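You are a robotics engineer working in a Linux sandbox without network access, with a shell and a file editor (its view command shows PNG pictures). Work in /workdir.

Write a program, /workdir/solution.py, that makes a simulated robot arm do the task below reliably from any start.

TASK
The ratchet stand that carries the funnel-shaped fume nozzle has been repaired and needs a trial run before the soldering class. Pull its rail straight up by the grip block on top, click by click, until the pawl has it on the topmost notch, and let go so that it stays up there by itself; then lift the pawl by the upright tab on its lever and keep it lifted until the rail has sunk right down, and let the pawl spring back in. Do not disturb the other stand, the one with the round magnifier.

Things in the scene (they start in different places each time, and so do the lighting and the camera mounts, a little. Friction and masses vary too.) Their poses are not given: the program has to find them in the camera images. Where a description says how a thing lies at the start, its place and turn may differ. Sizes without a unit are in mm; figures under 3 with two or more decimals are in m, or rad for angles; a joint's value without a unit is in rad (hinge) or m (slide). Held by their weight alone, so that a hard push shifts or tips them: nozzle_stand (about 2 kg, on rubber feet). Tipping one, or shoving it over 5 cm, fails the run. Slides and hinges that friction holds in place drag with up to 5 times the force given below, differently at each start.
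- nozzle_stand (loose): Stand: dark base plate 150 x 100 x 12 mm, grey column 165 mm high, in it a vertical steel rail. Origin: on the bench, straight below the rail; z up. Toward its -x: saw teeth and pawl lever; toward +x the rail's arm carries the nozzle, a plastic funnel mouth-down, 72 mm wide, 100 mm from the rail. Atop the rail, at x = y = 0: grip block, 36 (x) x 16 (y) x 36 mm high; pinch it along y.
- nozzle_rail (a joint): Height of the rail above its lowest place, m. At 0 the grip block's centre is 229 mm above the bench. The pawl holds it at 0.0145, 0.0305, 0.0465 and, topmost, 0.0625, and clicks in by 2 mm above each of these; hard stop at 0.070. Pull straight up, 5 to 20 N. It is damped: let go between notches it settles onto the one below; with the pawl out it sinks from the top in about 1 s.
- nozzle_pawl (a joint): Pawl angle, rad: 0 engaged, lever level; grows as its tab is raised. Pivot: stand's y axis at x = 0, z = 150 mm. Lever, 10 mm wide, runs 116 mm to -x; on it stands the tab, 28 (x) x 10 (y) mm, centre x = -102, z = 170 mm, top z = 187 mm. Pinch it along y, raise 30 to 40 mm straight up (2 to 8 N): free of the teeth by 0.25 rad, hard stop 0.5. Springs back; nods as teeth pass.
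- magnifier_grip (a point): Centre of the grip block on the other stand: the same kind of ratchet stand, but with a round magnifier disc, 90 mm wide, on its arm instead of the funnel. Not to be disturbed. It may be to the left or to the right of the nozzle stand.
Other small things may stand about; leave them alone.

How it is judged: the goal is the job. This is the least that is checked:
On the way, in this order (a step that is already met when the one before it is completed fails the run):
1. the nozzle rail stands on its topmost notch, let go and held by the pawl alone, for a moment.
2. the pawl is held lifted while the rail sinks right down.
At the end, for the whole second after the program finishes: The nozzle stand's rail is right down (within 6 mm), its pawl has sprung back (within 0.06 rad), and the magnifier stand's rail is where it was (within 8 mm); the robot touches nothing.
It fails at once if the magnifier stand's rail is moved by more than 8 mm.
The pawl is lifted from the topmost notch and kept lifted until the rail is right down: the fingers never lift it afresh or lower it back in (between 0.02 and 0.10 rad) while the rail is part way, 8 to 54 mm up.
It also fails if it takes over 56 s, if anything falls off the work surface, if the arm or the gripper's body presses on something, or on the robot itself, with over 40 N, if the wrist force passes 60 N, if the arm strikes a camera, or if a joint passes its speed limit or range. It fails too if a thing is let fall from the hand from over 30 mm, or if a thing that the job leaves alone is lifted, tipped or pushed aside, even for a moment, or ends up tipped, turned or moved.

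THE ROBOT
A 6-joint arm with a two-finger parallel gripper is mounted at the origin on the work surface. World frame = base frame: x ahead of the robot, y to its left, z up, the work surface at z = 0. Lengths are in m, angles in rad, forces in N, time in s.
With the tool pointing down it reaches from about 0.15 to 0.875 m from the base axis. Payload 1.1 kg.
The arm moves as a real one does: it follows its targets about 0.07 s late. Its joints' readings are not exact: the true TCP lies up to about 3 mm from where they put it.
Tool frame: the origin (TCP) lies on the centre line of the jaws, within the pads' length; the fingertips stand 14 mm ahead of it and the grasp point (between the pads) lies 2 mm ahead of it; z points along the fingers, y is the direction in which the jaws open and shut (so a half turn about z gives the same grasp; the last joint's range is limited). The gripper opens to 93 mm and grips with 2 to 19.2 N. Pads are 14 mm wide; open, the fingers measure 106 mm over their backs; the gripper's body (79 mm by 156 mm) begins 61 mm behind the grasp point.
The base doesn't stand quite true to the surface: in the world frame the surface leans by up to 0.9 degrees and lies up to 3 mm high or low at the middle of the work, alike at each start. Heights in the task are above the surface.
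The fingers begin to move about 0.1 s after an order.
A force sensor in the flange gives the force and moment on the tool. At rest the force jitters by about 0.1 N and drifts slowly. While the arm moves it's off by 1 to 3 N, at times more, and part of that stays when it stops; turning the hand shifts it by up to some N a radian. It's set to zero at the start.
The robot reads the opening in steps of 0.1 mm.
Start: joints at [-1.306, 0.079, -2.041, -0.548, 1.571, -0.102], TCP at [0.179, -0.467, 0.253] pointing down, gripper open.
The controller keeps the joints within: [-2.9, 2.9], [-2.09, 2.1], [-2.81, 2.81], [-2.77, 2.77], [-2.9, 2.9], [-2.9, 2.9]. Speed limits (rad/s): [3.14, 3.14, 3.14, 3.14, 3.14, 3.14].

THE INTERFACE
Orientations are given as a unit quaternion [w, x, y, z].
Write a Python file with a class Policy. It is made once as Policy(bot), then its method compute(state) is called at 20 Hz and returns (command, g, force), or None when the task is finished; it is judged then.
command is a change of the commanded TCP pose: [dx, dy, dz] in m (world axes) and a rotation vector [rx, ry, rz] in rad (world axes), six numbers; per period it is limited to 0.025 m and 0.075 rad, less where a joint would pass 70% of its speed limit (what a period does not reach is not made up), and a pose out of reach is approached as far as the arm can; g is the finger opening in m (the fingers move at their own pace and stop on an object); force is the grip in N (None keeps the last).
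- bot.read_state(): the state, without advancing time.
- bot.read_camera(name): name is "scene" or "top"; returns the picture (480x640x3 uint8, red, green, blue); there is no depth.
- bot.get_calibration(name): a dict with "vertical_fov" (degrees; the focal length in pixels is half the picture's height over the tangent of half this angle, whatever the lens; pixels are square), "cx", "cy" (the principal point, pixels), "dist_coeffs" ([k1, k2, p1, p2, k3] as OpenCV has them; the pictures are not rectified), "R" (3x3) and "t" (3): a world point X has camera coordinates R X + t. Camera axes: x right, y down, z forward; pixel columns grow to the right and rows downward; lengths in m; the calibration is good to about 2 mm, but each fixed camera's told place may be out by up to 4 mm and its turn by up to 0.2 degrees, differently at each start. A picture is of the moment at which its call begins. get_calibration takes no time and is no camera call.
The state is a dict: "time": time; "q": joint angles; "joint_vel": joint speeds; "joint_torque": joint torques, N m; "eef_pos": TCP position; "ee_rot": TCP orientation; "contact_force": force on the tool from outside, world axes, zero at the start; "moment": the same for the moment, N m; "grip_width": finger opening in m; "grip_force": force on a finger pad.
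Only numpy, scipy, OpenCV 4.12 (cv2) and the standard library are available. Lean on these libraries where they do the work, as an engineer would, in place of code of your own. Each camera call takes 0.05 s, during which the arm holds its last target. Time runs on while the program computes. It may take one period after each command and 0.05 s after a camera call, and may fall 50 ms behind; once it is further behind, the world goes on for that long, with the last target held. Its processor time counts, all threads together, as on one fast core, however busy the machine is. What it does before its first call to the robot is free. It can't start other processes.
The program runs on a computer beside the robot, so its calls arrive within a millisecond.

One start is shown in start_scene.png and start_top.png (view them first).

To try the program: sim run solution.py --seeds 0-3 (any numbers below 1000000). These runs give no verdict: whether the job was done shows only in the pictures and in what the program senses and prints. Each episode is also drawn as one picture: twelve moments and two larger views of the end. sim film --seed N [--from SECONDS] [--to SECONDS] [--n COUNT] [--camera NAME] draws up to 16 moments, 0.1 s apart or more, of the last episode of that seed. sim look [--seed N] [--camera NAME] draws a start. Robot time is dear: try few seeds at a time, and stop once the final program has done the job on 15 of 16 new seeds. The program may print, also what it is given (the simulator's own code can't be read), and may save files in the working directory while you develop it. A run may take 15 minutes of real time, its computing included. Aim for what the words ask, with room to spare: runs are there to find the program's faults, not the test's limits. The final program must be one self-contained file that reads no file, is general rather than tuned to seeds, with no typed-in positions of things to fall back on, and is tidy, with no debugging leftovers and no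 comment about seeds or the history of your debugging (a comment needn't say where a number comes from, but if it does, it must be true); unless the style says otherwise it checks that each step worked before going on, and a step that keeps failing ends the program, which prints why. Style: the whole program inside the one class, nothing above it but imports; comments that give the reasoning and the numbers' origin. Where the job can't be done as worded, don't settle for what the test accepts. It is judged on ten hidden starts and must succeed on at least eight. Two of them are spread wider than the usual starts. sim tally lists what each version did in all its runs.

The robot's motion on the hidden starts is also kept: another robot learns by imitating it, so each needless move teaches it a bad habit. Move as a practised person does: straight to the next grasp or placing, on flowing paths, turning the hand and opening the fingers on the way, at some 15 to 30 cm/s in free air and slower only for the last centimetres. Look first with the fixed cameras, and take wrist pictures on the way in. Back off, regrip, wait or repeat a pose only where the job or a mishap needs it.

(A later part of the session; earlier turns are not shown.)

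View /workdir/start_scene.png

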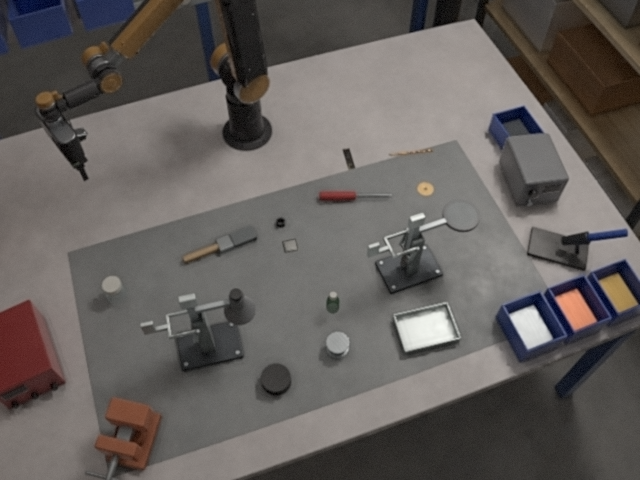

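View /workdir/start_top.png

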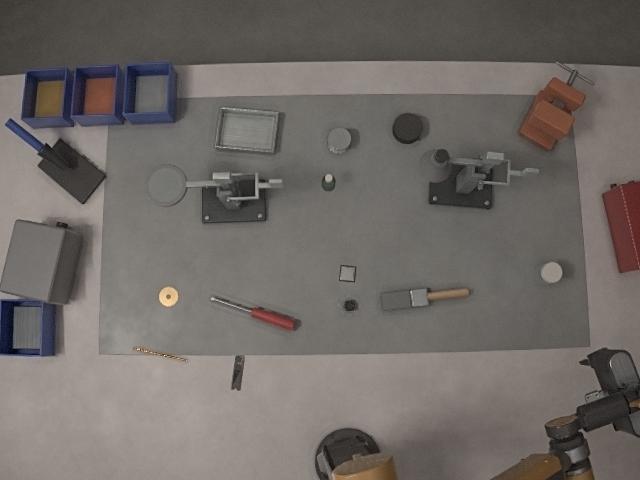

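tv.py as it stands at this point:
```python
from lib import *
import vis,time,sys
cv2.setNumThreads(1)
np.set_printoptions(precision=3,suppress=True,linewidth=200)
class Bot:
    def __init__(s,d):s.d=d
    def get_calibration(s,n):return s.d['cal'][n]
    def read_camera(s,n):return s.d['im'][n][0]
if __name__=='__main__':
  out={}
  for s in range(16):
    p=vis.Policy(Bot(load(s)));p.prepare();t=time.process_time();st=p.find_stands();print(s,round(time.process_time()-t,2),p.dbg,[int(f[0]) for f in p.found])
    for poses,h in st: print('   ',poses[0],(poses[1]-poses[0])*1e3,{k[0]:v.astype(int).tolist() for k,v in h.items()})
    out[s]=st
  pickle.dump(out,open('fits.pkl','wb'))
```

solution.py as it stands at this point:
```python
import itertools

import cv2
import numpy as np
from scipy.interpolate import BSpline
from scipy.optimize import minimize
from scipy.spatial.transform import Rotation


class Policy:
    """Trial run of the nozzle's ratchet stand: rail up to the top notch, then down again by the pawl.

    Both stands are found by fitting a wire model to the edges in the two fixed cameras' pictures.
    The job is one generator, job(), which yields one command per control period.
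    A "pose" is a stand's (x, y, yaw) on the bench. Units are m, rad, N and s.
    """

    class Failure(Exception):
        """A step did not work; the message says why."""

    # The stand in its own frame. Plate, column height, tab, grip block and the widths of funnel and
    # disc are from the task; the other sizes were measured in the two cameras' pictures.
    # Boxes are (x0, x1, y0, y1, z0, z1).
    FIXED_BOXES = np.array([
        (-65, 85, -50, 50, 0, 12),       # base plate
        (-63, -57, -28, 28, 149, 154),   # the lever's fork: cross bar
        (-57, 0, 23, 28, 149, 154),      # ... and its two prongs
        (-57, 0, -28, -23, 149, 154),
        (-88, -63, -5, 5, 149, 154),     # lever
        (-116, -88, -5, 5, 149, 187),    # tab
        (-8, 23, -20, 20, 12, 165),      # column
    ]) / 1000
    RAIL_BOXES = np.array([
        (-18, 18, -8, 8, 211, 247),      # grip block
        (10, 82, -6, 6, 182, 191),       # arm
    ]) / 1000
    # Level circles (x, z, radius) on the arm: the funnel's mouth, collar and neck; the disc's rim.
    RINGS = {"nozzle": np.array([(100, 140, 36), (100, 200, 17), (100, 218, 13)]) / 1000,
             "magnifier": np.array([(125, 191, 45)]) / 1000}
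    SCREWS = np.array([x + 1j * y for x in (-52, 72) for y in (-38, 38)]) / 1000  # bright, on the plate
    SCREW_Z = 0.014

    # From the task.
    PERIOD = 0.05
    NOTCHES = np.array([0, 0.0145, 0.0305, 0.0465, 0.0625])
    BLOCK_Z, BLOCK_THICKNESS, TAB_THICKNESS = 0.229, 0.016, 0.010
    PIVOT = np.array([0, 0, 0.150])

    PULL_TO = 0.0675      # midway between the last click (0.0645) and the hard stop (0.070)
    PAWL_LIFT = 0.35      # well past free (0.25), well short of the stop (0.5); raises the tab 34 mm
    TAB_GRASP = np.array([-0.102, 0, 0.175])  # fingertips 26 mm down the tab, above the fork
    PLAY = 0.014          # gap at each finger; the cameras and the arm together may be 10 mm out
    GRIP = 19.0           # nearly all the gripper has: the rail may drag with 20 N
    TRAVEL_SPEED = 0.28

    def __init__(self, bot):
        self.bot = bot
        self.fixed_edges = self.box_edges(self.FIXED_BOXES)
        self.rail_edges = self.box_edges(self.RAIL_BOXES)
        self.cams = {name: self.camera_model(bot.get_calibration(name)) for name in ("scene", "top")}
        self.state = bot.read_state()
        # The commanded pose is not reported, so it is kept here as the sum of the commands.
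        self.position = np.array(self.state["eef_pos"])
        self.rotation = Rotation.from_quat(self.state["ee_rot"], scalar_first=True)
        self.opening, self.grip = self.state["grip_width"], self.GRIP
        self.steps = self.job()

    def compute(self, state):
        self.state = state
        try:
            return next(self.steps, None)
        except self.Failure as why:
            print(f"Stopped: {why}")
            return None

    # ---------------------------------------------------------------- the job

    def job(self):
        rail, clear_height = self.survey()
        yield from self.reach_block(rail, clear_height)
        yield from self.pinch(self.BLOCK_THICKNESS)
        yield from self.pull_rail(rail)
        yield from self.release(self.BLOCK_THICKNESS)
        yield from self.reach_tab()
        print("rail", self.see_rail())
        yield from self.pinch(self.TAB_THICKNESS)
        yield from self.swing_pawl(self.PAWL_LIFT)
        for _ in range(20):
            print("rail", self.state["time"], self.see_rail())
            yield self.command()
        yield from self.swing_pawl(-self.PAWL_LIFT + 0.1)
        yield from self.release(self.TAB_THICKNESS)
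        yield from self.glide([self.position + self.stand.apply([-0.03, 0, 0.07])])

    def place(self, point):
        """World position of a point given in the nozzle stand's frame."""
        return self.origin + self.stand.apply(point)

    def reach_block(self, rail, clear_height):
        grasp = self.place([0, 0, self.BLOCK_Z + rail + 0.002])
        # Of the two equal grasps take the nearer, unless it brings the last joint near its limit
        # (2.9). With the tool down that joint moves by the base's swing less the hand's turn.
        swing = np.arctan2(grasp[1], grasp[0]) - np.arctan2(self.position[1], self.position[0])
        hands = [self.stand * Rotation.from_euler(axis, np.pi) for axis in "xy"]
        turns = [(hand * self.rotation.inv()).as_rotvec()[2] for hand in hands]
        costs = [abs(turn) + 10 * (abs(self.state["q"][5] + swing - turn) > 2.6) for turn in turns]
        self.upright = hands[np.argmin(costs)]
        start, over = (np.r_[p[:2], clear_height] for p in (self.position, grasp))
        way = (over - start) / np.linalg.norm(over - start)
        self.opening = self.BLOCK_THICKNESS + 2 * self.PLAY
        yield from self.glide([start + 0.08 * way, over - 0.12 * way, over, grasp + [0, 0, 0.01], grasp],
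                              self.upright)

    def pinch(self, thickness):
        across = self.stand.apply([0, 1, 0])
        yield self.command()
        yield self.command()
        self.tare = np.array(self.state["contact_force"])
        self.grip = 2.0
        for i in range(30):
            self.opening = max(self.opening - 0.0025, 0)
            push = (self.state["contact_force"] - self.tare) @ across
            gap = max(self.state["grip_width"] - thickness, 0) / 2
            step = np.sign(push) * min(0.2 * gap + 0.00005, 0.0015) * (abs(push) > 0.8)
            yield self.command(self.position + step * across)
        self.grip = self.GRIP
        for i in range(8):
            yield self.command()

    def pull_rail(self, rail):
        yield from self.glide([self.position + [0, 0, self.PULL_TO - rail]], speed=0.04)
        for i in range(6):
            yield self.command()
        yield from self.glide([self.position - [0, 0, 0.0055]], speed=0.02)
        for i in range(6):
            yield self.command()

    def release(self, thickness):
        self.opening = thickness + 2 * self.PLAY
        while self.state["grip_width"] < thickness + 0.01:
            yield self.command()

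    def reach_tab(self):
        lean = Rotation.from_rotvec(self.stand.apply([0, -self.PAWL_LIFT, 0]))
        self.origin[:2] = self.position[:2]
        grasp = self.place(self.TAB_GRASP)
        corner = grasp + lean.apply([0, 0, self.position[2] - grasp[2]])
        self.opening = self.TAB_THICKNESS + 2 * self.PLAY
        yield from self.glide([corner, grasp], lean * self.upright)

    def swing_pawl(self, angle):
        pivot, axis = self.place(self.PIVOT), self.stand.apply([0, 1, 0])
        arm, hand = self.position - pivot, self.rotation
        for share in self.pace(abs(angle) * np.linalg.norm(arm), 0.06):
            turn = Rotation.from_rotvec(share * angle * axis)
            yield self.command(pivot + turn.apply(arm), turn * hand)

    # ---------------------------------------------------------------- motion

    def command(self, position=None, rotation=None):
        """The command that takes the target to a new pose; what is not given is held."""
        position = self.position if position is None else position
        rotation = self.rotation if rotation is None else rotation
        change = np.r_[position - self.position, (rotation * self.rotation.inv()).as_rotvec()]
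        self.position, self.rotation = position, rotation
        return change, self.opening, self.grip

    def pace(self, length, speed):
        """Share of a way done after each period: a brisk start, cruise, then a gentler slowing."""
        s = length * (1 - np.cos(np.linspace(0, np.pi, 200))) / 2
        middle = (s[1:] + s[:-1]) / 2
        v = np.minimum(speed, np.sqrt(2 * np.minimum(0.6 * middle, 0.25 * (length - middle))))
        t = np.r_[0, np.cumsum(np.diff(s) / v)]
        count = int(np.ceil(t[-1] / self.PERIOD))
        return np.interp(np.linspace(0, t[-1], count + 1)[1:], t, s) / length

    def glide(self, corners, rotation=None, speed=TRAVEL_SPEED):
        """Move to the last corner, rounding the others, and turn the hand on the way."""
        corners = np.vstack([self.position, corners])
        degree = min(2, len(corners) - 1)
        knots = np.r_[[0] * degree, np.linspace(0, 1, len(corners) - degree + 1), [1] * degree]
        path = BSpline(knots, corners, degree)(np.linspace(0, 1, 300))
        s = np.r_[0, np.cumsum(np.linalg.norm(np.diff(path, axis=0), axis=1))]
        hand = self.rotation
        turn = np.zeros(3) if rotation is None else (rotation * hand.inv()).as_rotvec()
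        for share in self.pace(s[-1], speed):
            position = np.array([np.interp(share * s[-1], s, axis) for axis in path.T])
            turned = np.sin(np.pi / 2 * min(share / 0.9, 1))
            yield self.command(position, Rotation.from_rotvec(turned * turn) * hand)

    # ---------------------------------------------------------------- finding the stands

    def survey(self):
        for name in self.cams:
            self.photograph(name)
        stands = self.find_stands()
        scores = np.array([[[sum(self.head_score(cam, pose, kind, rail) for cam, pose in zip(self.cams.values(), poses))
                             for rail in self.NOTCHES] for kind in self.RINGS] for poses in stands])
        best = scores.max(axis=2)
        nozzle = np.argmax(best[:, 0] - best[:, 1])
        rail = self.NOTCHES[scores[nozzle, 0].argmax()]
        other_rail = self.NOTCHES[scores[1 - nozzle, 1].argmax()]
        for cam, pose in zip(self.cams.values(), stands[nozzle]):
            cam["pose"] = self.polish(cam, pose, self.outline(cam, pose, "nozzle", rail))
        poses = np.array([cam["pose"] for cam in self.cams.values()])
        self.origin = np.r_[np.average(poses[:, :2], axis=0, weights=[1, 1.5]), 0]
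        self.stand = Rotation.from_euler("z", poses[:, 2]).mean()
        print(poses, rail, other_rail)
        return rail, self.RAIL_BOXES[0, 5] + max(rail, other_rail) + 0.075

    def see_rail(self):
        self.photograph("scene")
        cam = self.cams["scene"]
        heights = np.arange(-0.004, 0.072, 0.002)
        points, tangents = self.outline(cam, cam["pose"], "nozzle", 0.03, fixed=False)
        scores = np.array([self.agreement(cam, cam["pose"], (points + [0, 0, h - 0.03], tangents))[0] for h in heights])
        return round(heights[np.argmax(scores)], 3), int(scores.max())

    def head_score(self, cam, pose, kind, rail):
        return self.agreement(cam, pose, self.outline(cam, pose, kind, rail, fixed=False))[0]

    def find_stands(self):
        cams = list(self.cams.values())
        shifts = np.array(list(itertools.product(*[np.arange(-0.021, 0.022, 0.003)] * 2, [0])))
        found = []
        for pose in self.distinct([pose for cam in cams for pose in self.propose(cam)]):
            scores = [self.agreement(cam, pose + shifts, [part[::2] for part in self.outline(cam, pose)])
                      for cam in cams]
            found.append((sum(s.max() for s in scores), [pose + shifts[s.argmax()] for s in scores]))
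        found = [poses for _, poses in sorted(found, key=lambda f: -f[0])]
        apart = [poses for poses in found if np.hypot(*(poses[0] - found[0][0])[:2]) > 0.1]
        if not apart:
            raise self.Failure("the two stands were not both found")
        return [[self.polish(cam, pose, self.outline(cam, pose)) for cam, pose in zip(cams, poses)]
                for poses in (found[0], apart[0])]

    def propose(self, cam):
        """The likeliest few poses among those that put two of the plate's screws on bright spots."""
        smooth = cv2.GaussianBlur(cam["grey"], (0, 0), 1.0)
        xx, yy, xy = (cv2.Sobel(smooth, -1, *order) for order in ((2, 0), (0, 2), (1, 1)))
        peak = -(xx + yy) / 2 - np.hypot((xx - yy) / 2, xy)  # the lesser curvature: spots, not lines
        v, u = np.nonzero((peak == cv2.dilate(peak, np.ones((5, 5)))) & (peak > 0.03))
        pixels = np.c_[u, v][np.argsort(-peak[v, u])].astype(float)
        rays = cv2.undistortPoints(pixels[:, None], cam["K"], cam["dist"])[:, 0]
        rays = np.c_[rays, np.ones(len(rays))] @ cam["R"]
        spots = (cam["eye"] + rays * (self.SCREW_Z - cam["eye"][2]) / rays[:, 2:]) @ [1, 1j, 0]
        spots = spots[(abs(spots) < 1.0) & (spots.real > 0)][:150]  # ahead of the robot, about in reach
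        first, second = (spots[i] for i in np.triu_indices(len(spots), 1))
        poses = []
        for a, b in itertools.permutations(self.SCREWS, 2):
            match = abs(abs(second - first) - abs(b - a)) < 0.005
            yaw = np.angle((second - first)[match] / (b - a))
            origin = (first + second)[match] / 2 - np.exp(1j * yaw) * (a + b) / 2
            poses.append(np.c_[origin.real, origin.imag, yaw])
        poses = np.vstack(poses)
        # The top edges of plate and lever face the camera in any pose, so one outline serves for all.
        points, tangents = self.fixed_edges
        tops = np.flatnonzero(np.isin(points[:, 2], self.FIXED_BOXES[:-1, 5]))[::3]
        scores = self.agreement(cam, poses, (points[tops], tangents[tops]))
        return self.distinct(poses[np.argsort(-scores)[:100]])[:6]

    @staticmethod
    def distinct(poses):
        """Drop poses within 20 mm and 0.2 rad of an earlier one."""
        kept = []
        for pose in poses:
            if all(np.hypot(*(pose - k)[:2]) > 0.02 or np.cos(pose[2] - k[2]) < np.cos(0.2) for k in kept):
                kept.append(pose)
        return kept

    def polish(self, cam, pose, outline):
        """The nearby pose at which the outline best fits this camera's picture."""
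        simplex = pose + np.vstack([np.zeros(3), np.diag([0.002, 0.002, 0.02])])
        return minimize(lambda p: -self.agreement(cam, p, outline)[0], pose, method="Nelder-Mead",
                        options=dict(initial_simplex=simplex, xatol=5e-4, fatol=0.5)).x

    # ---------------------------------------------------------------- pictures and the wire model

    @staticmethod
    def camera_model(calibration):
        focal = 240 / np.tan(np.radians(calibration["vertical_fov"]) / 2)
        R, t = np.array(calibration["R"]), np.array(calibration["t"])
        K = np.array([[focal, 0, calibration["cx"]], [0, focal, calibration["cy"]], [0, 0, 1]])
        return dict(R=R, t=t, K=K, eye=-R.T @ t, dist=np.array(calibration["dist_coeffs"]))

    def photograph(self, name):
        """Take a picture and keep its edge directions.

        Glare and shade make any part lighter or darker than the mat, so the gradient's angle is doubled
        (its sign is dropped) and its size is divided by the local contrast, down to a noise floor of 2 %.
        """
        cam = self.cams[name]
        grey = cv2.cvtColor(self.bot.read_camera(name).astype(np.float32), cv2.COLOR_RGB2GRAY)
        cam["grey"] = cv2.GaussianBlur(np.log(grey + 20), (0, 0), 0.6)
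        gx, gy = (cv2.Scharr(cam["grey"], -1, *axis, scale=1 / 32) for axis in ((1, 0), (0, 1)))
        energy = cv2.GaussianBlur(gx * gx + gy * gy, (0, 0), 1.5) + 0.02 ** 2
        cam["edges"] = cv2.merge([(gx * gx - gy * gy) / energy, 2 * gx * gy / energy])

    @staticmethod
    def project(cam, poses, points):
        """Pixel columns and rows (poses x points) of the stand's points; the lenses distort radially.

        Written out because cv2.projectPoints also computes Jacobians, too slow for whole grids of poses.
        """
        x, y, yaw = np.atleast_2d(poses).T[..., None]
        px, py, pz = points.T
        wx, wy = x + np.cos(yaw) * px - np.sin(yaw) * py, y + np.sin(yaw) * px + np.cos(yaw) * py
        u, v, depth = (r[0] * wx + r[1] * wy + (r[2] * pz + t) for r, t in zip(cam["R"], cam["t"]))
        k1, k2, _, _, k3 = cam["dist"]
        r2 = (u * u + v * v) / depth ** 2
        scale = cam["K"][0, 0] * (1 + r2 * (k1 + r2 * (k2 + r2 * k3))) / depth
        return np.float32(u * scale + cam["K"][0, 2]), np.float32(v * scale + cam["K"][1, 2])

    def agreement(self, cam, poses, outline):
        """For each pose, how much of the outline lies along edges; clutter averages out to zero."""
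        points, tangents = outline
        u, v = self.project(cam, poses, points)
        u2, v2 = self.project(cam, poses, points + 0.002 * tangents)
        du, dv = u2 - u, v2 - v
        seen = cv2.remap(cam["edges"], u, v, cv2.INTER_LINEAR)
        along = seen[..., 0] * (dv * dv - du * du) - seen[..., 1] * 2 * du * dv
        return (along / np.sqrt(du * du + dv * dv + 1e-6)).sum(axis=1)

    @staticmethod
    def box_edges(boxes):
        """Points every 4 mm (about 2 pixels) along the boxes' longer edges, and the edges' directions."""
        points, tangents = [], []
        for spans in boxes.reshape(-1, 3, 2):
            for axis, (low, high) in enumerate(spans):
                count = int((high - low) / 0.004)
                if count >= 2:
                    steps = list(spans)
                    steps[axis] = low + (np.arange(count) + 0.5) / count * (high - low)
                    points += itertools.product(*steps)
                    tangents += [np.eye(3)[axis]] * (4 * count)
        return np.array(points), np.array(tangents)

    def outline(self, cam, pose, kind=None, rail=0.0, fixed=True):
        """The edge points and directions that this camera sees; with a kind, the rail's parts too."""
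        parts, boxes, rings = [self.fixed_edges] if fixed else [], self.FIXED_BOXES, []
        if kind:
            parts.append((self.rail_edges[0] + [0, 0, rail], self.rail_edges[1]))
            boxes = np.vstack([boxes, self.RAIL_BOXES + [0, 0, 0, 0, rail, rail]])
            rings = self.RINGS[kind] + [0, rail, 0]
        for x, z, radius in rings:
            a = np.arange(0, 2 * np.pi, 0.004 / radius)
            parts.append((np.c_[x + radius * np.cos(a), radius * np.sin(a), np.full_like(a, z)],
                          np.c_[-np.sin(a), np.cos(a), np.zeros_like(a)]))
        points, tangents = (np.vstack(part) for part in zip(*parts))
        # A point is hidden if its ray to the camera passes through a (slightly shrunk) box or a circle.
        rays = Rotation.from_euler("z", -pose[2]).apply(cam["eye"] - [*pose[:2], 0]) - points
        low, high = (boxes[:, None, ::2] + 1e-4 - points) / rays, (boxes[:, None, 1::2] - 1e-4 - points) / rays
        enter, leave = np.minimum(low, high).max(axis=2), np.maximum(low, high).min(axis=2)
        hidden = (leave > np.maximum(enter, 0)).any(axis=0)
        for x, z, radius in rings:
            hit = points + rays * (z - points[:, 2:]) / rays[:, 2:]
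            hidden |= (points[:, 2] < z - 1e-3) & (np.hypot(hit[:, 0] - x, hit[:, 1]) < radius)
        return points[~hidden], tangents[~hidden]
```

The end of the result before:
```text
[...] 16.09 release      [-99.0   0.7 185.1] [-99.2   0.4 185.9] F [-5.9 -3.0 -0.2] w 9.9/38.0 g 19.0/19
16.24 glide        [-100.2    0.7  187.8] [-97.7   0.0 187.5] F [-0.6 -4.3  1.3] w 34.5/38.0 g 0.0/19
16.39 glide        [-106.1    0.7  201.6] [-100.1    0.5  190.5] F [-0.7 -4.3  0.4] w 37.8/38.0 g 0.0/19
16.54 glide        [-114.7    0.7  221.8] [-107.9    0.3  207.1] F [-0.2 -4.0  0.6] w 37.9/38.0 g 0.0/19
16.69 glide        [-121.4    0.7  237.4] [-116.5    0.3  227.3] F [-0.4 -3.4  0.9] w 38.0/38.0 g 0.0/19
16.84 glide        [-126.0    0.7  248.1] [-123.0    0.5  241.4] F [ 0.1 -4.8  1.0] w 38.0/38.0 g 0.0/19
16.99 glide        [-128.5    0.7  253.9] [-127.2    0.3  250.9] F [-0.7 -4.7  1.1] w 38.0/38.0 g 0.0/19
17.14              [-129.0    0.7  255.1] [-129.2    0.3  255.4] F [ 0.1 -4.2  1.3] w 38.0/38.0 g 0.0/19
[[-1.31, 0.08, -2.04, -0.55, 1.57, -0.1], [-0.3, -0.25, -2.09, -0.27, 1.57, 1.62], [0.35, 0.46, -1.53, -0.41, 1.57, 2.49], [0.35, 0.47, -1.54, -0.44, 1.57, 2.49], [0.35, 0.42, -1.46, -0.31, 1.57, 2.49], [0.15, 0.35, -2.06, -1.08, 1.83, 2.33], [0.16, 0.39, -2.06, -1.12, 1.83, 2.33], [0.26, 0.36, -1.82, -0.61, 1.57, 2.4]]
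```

```bash
cd /workdir; cat > edit.py <<'E'
s=open('solution.py').read()
a=s.index("    # From the task.");b=s.index("    def __init__")
s=s[:a]+'''    # From the task.
    PERIOD = 0.05
    NOTCHES = np.array([0, 0.0145, 0.0305, 0.0465, 0.0625])  # right down, then the four notches
    BLOCK_Z, BLOCK_THICKNESS, TAB_THICKNESS = 0.229, 0.016, 0.010
    PIVOT = np.array([0, 0, 0.150])

    PULL_TO = 0.067       # about midway between the last click (0.0645) and the hard stop (0.070)
    PAWL_LIFT = 0.35      # well past free (0.25), well short of the stop (0.5); raises the tab 34 mm
    TAB_GRASP = np.array([-0.102, 0, 0.175])  # fingertips 26 mm down the tab, still above the fork
    PLAY = 0.014          # gap at each open finger: cameras and arm together may be some 10 mm out
    TOUCH, GRIP = 2.0, 19.0  # the gripper's least force, and nearly its most (the pull takes up to 20 N)
    FORCE_LIMIT = 30.0    # above anything the job needs, below the 40 N allowed
    TRAVEL_SPEED = 0.28
    ATTEMPTS = 3

'''+s[b:]
s=s.replace('''        self.steps = self.job()
''','''        self.tare = np.array(self.state["contact_force"])
        self.steps = self.job()
''').replace('''        try:
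            return next''','''        try:
            if np.linalg.norm(self.force()) > self.FORCE_LIMIT:
                raise self.Failure("the hand met far more force than the job needs")
            return next''')
a=s.index("    def job(self)");b=s.index("    def command(")
s=s[:a]+'''    def job(self):
        rail = self.survey()
        yield from self.raise_rail(rail)
        yield from self.lower_rail()

    def raise_rail(self, rail):
        """Pull the rail onto its top notch and let go; ends with the open hand about the pawl's tab."""
        for attempt in range(self.ATTEMPTS):
            yield from self.reach_block(rail)
            if not (yield from self.pinch(self.BLOCK_THICKNESS)):
                yield from self.look_again(rail)
                continue
            # Should the pads have slipped the last time, pull 2 mm further.
            yield from self.pull(self.PULL_TO - rail + 0.002 * attempt)
            # The pinched block shows where the stand is in the arm's own readings.
            self.origin[:2] = self.position[:2]
            yield from self.release(self.BLOCK_THICKNESS)
            yield from self.reach_tab()
            # The rail has had over a second to itself. If the arm hides it, the stroke must vouch for it.
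            seen = self.see_rail()
            rail = self.NOTCHES[-1 if seen is None else np.argmin(abs(self.NOTCHES - seen))]
            if rail == self.NOTCHES[-1]:
                return
        raise self.Failure("the rail could not be put on its top notch")

    def lower_rail(self):
        """Hold the pawl out until the rail is down, then let it spring back and move clear."""
        for _ in range(self.ATTEMPTS):
            if (yield from self.pinch(self.TAB_THICKNESS)):
                break
            yield from self.look_again(self.NOTCHES[-1])
            yield from self.reach_tab()
        else:
            raise self.Failure("the pawl's tab could not be pinched")
        yield from self.swing_pawl(self.PAWL_LIFT)
        if not (yield from self.watch_rail_sink()):
            # Letting the pawl in part way would spoil the trial: lift it further, still short of its stop.
            yield from self.swing_pawl(0.08)
            yield from self.watch_rail_sink()
        yield from self.release(self.TAB_THICKNESS)
        yield from self.glide([self.position + self.stand.apply([-0.02, 0, 0.06])])
        rail = self.see_rail()
        if rail is None or rail > self.NOTCHES[1] / 2:
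            raise self.Failure("the rail is not seen to be right down")
        if self.see_pawl() > 0.06:
            raise self.Failure("the pawl is not seen to have sprung back")
        print("Done: the rail is down and the pawl is back in.")

    def reach_block(self, rail):
        """One arc over both stands and straight down about the grip block."""
        grasp = self.place([0, 0, self.BLOCK_Z + rail + 0.002])
        # Of the two equal grasps take the nearer, unless it brings the last joint near its limit
        # (2.9). With the tool down that joint moves by the base's swing less the hand's turn.
        swing = np.arctan2(grasp[1], grasp[0]) - np.arctan2(self.position[1], self.position[0])
        hands = [self.stand * Rotation.from_euler(axis, np.pi) for axis in "xy"]
        turns = [(hand * self.rotation.inv()).as_rotvec()[2] for hand in hands]
        costs = [abs(turn) + 10 * (abs(self.state["q"][5] + swing - turn) > 2.7) for turn in turns]
        self.upright = hands[np.argmin(costs)]
        start, over = (np.r_[p[:2], self.clear_height(rail)] for p in (self.position, grasp))
        climb = (over - start) * min(0.3, 0.08 / max(np.linalg.norm(over - start), 0.001))
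        self.opening = self.BLOCK_THICKNESS + 2 * self.PLAY
        yield from self.glide([start + climb, over - 1.5 * climb, over, grasp + [0, 0, 0.01], grasp],
                              self.upright)

    def reach_tab(self):
        """Slide off the block toward the tab and curve down about it.

        The hand arrives leaning away from the rail by the pawl's lift. It can then turn with the lever,
        so that the tab need not slip in the pads, and never leans toward the raised block.
        """
        lean = Rotation.from_rotvec(self.stand.apply([0, -self.PAWL_LIFT, 0]))
        grasp = self.place(self.TAB_GRASP)
        corner = grasp + lean.apply([0, 0, self.position[2] - grasp[2]])
        self.opening = self.TAB_THICKNESS + 2 * self.PLAY
        yield from self.glide([corner, grasp], lean * self.upright)

    def pinch(self, thickness):
        """Close on a part of the stand, centring the hand on it; returns whether the part is held.

        Some 4 N sideways at this height would rock the stand (20 N x 50 mm / 240 mm). So the fingers close
        with their least force, and if one touches first the hand moves its way by half the gap left.
        """
        across = self.stand.apply([0, 1, 0])
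        self.grip = self.TOUCH
        readings = []
        for _ in range(50):
            self.opening = max(self.opening - 0.003, 0)
            if len(readings) < 4:  # the fingers have hardly begun to move: zero the force sensor
                readings.append(self.state["contact_force"])
                self.tare = np.mean(readings, axis=0)
            gap, push = self.state["grip_width"] - thickness, self.force() @ across
            if gap < 0.001:
                break
            off_centre = (self.state["eef_pos"] - self.position) @ across + np.sign(push) * gap / 2
            step = np.clip(off_centre, -0.002, 0.002) if abs(push) > 1.2 else 0
            yield self.command(self.position + step * across)
        self.opening, self.grip = 0, self.GRIP
        for _ in range(3):  # the fingers answer 0.1 s late
            yield self.command(self.position + self.give_way([across]))
        return abs(self.state["grip_width"] - thickness) < 0.003

    def pull(self, stroke):
        """Draw the block straight up, slowly enough for the pawl to drop in at every notch."""
        level = np.eye(3)[:2]
        goal = self.state["eef_pos"][2] + stroke
        for rise in np.diff(self.pace(stroke, 0.04), prepend=0) * stroke:
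            yield self.command(self.position + [0, 0, rise] + self.give_way(level))
        for _ in range(20):  # under load the arm trails its target by several mm
            if self.state["eef_pos"][2] > goal - 0.0005:
                break
            yield self.command(self.position + self.give_way(level))

    def swing_pawl(self, angle):
        """Carry the tab round the pawl's pivot, giving way in the directions in which it cannot move."""
        axis = self.stand.apply([0, 1, 0])
        lever = self.position - self.place(self.PIVOT)
        length = np.linalg.norm(lever)
        for step in np.diff(self.pace(angle * length, 0.06), prepend=0) * angle:
            turn = Rotation.from_rotvec(step * axis)
            move = turn.apply(lever) - lever
            lever += move
            yield self.command(self.position + move + self.give_way([axis, lever / length]),
                               turn * self.rotation)

    def watch_rail_sink(self):
        """Hold still until the rail is seen at rest below the lowest notch; it should take about 1 s."""
        deadline, before = self.state["time"] + 4.0, None
        while self.state["time"] < deadline:
            rail = self.see_rail()
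            if None not in (rail, before) and rail < self.NOTCHES[1] / 2 and before - rail < 0.0015:
                return True
            before = rail
            yield self.command()
        return False

    def release(self, thickness):
        """Open the fingers; the hand may move on as soon as they are 5 mm clear at each side."""
        self.opening = thickness + 2 * self.PLAY
        for _ in range(20):
            if self.state["grip_width"] > thickness + 0.010:
                return
            yield self.command()
        raise self.Failure("the fingers did not open")

    def look_again(self, rail):
        """After a missed pinch: open, draw the hand up and to the tab's side, and find the stand anew."""
        yield from self.release(self.BLOCK_THICKNESS)
        above = np.r_[self.position[:2], self.clear_height(rail)]
        yield from self.glide([above, above + self.stand.apply([-0.05, 0, 0])])
        self.photograph()
        self.locate([self.shift_to_fit(cam, cam["pose"])[1] for cam in self.cams.values()], rail)

    def place(self, point):
        """World position of a point given in the nozzle stand's frame."""
        return self.origin + self.stand.apply(point)

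    def clear_height(self, rail):
        """TCP height at which the fingertips pass 60 mm over both stands' grip blocks."""
        return self.RAIL_BOXES[0, 5] + max(rail, self.other_rail) + 0.074

    # ---------------------------------------------------------------- motion

    def force(self):
        return self.state["contact_force"] - self.tare

    def give_way(self, axes):
        """This period's yielding to the force along the given unit axes.

        The arm was measured to be 2 to 3 N/mm stiff, so 0.08 mm per N sheds about a fifth of the load each
        period, which is stable with its lag. The first newton is left alone as sensor error.
        """
        loads = np.dot(axes, self.force())
        return np.clip(0.00008 * (loads - np.clip(loads, -1, 1)), -0.0004, 0.0004) @ axes

'''+s[b:]
a=s.index("        hand = self.rotation\n        turn = np.zeros");b=s.index("    def propose(")
s=s[:a]+'''        hand = self.rotation
        turn = np.zeros(3) if rotation is None else (rotation * hand.inv()).as_rotvec()
        # A short way with a long turn is slowed to keep within the 1.5 rad/s that a command may ask.
        shares = self.pace(s[-1], min(speed, 0.8 * s[-1] / max(np.linalg.norm(turn), 0.001)))
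        for i, share in enumerate(shares, 1):
            position = np.array([np.interp(share * s[-1], s, axis) for axis in path.T])
            turned = (1 - np.cos(np.pi * min(i / (0.85 * len(shares)), 1))) / 2  # done before arriving
            yield self.command(position, Rotation.from_rotvec(turned * turn) * hand)

    # ---------------------------------------------------------------- finding the stands

    def survey(self):
        """Find both stands, tell funnel from disc, and return the notch that the nozzle's rail is on."""
        for _ in range(self.ATTEMPTS):
            self.photograph()
            stands = self.find_stands()
            if len(stands) < 2:
                continue
            # Scores by stand, kind and notch. The kinds are shared out between the two stands.
            scores = np.array([[[self.head_score(poses, kind, rail) for rail in self.NOTCHES]
                                for kind in ("nozzle", "magnifier")] for poses in stands])
            lead = scores[:, 0].max(axis=1) - scores[:, 1].max(axis=1)
            nozzle = lead.argmax()
            if lead[nozzle] > 0:
                rail = self.NOTCHES[scores[nozzle, 0].argmax()]
                self.other_rail = self.NOTCHES[scores[1 - nozzle, 1].argmax()]
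                self.locate(stands[nozzle], rail)
                return rail
        raise self.Failure("the nozzle stand and the magnifier stand were not both found")

    def locate(self, poses, rail):
        """Fit the whole nozzle stand in each picture and merge the two poses.

        Each camera's mounting error shifts its picture by several mm, which would put a triangulated
        height out by 10 mm or more. So each is fitted on the bench's plane and keeps a pose of its own;
        the top camera counts for more, being nearer and less oblique.
        """
        for cam, pose in zip(self.cams.values(), poses):
            cam["pose"] = self.polish(cam, pose, self.outline(cam, pose, "nozzle", rail))
        scene, top = self.cams["scene"]["pose"], self.cams["top"]["pose"]
        self.origin = np.r_[0.4 * scene[:2] + 0.6 * top[:2], 0]
        self.stand = Rotation.from_euler("z", [scene[2], top[2]]).mean()

    def see_rail(self):
        """The nozzle rail's height in fresh pictures, or None if too little of what it carries shows."""
        self.photograph()
        heights = np.arange(-0.004, 0.0725, 0.001)
        scores = 0
        for cam in self.cams.values():
            points, tangents = self.outline(cam, cam["pose"], "nozzle", 0.03, fixed=False)
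            # Raising a point by h looks the same as lowering the camera by h.
            scores += np.array([self.agreement(dict(cam, t=cam["t"] + (h - 0.03) * cam["R"][:, 2]),
                                               cam["pose"], (points, tangents))[0] for h in heights])
        return heights[scores.argmax()] if scores.max() > 100 else None

    def see_pawl(self):
        """The pawl's angle in the latest pictures."""
        points, tangents = self.box_edges(self.FIXED_BOXES[1:-1])
        angles = np.arange(0, 0.5, 0.02)
        scores = [sum(self.agreement(cam, cam["pose"], (self.PIVOT + turn.apply(points - self.PIVOT),
                                                        turn.apply(tangents)))[0]
                      for cam in self.cams.values()) for turn in Rotation.from_euler("y", angles)]
        return angles[np.argmax(scores)]

    def head_score(self, poses, kind, rail):
        """How well the parts that ride on the rail fit both pictures, for this kind and height."""
        return sum(self.agreement(cam, pose, self.outline(cam, pose, kind, rail, fixed=False))[0]
                   for cam, pose in zip(self.cams.values(), poses))

    def find_stands(self):
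        """The two best-fitting separate stands, each as one pose per camera."""
        cams = list(self.cams.values())
        fits = [[self.shift_to_fit(cam, pose) for cam in cams]
                for pose in self.distinct([pose for cam in cams for pose in self.propose(cam)])]
        fits.sort(key=lambda fit: -sum(score for score, _ in fit))
        found = [[pose for _, pose in fit] for fit in fits]
        apart = [poses for poses in found if np.hypot(*(poses[0] - found[0][0])[:2]) > 0.1]  # a plate's width
        return [[self.polish(cam, pose, self.outline(cam, pose)) for cam, pose in zip(cams, poses)]
                for poses in found[:1] + apart[:1]]

    def shift_to_fit(self, cam, pose):
        """Best score and pose within 21 mm, twice what one camera may be out."""
        steps = np.linspace(-0.021, 0.021, 15)
        poses = pose + np.array(list(itertools.product(steps, steps, [0])))
        scores = self.agreement(cam, poses, [part[::2] for part in self.outline(cam, pose)])
        return scores.max(), poses[scores.argmax()]

'''+s[b:]
a=s.index("    def photograph(");b=s.index("    @staticmethod\n    def project")
s=s[:a]+'''    def photograph(self):
        """Take a picture with each camera and keep its edge directions.

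        Glare and shade make any part lighter or darker than the mat, so the gradient's angle is doubled
        (its sign is dropped) and its size is divided by the local contrast, down to a noise floor of 2 %.
        """
        for name, cam in self.cams.items():
            grey = cv2.cvtColor(self.bot.read_camera(name).astype(np.float32), cv2.COLOR_RGB2GRAY)
            cam["grey"] = cv2.GaussianBlur(np.log(grey + 20), (0, 0), 0.6)
            gx, gy = (cv2.Scharr(cam["grey"], -1, *axis, scale=1 / 32) for axis in ((1, 0), (0, 1)))
            energy = cv2.GaussianBlur(gx * gx + gy * gy, (0, 0), 1.5) + 0.02 ** 2
            cam["edges"] = cv2.merge([(gx * gx - gy * gy) / energy, 2 * gx * gy / energy])

'''+s[b:]
s=s.replace("def glide(self, corners, rotation=None, speed=TRAVEL_SPEED)","def glide(self, corners, rotation=None)").replace("min(speed, 0.8 * s","min(self.TRAVEL_SPEED, 0.8 * s")
open('solution.py','w').write(s)
E
python3 edit.py
cat >> wrap.txt <<'E'
    def see_rail(s):
        r=Base.see_rail(s); print('t=%.2f rail'%s.state['time'], r if r is None else round(r*1e3)); return r
    def see_pawl(s):
        r=Base.see_pawl(s); print('pawl', r); return r
    def survey(s):
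        r=Base.survey(s); print([c['pose'].round(4) for c in s.cams.values()], r, s.other_rail); s.origin+=s.stand.apply(INJECT); return r
E
cat > tv2.py <<'E'
from tv import *
import solution
Bot.read_state=lambda s:s.d['st']
for s in range(16):
    p=solution.Policy(Bot(load(s)));t=time.process_time();r=p.survey();t1=time.process_time();h=p.see_rail();t2=time.process_time()
    print(s,round(t1-t,2),round(t2-t1,3),r,p.other_rail,p.cams['top']['pose'],(p.cams['top']['pose']-p.cams['scene']['pose'])*1e3,round(h,4),p.see_pawl())
E
OMP_NUM_THREADS=1 python3 tv2.py
(cat solution.py wrap.txt; echo "INJECT=[0.005,0.007,0.004]") > dev.py; sim run dev.py --seeds 14; sim tally
```

```text
0 0.12 0.018 0.0145 0.0 [0.612 0.275 0.999] [12.23  -2.399  1.156] 0.014 0.0
1 0.12 0.022 0.0145 0.0 [ 0.547 -0.103  2.153] [-5.933  6.412  1.544] 0.013 0.04
2 0.12 0.019 0.0145 0.0 [0.552 0.248 1.196] [ 4.275 -2.947 -5.475] 0.016 0.0
3 0.12 0.019 0.0145 0.0 [ 0.42  -0.148  1.486] [-3.427 -0.97  -3.879] 0.015 0.0
4 0.12 0.02 0.0145 0.0 [0.586 0.22  1.293] [ 3.043 -3.015 -2.903] 0.014 0.0
5 0.13 0.019 0.0145 0.0 [ 0.483 -0.196  1.134] [-3.101  2.813 -4.484] 0.015 0.02
6 0.13 0.019 0.0145 0.0 [0.524 0.365 1.575] [-2.002 -1.209  3.739] 0.014 0.0
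7 0.12 0.019 0.0145 0.0 [ 0.559 -0.205  1.143] [ 0.299 -1.726  3.06 ] 0.014 0.04
8 0.11 0.018 0.0145 0.0 [0.477 0.239 1.593] [-6.701  2.633 11.105] 0.014 0.0
9 0.12 0.02 0.0145 0.0 [ 0.635 -0.2    1.353] [ 3.174 -2.678 -6.254] 0.015 0.02
10 0.13 0.019 0.0145 0.0 [0.534 0.177 0.901] [-2.233 -4.212 -0.231] 0.014 0.0
11 0.13 0.02 0.0145 0.0 [0.394 0.383 1.373] [ -0.669   3.189 -13.871] 0.015 0.02
12 0.13 0.02 0.0145 0.0 [ 0.584 -0.265  0.946] [-8.215  3.485 -7.393] 0.014 0.02
13 0.13 0.019 0.0145 0.0 [ 0.504 -0.233  1.387] [0.156 0.783 4.126] 0.015 0.02
14 0.14 0.023 0.0145 0.0 [ 0.677 -0.097  2.335] [-2.297 -0.545 -0.032] 0.014 0.02
15 0.14 0.021 0.0145 0.0 [0.499 0.291 0.946] [  0.256  -1.176 -16.224] 0.008 0.0
seed 14: ran (12.33 s, 0.08 s of it while the program computed)
  peaks (forces smoothed over 0.04 s; joint_speed as a share of its limit): {'wrist_N': 12.22, 'joint_speed': 0.34}
  printed:
    [array([ 0.6791, -0.0969,  2.335 ]), array([ 0.6768, -0.0975,  2.3352])] 0.0145 0.0
    t=7.43 rail 61
    t=9.08 rail 27
    t=9.23 rail 16
    t=9.38 rail 3
    t=9.53 rail 0
    t=9.68 rail 0
    t=10.83 rail 0
    pawl 0.04
    Done: the rail is down and the pawl is back in.
    log 4553795
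seed 14 drawn, picture: /workdir/pics/film_18_14.png
1 run
version 1, grab.py: 4 runs, on seeds 0-3; peak wrist force 0 N, highest fall 0 mm, largest shift of a thing to be left alone 0 mm
version 2, grab.py: 12 runs, on seeds 4-15; peak wrist force 0 N, highest fall 0 mm, largest shift of a thing to be left alone 0 mm
version 3, dev.py: 1 runs, on seeds 0; peak wrist force 12 N, highest fall 0 mm, largest shift of a thing to be left alone 0 mm
version 4, dev.py: 1 runs, on seeds 14; peak wrist force 12 N, highest fall 0 mm, largest shift of a thing to be left alone 0 mm
The program as it stands hasn't run.
```

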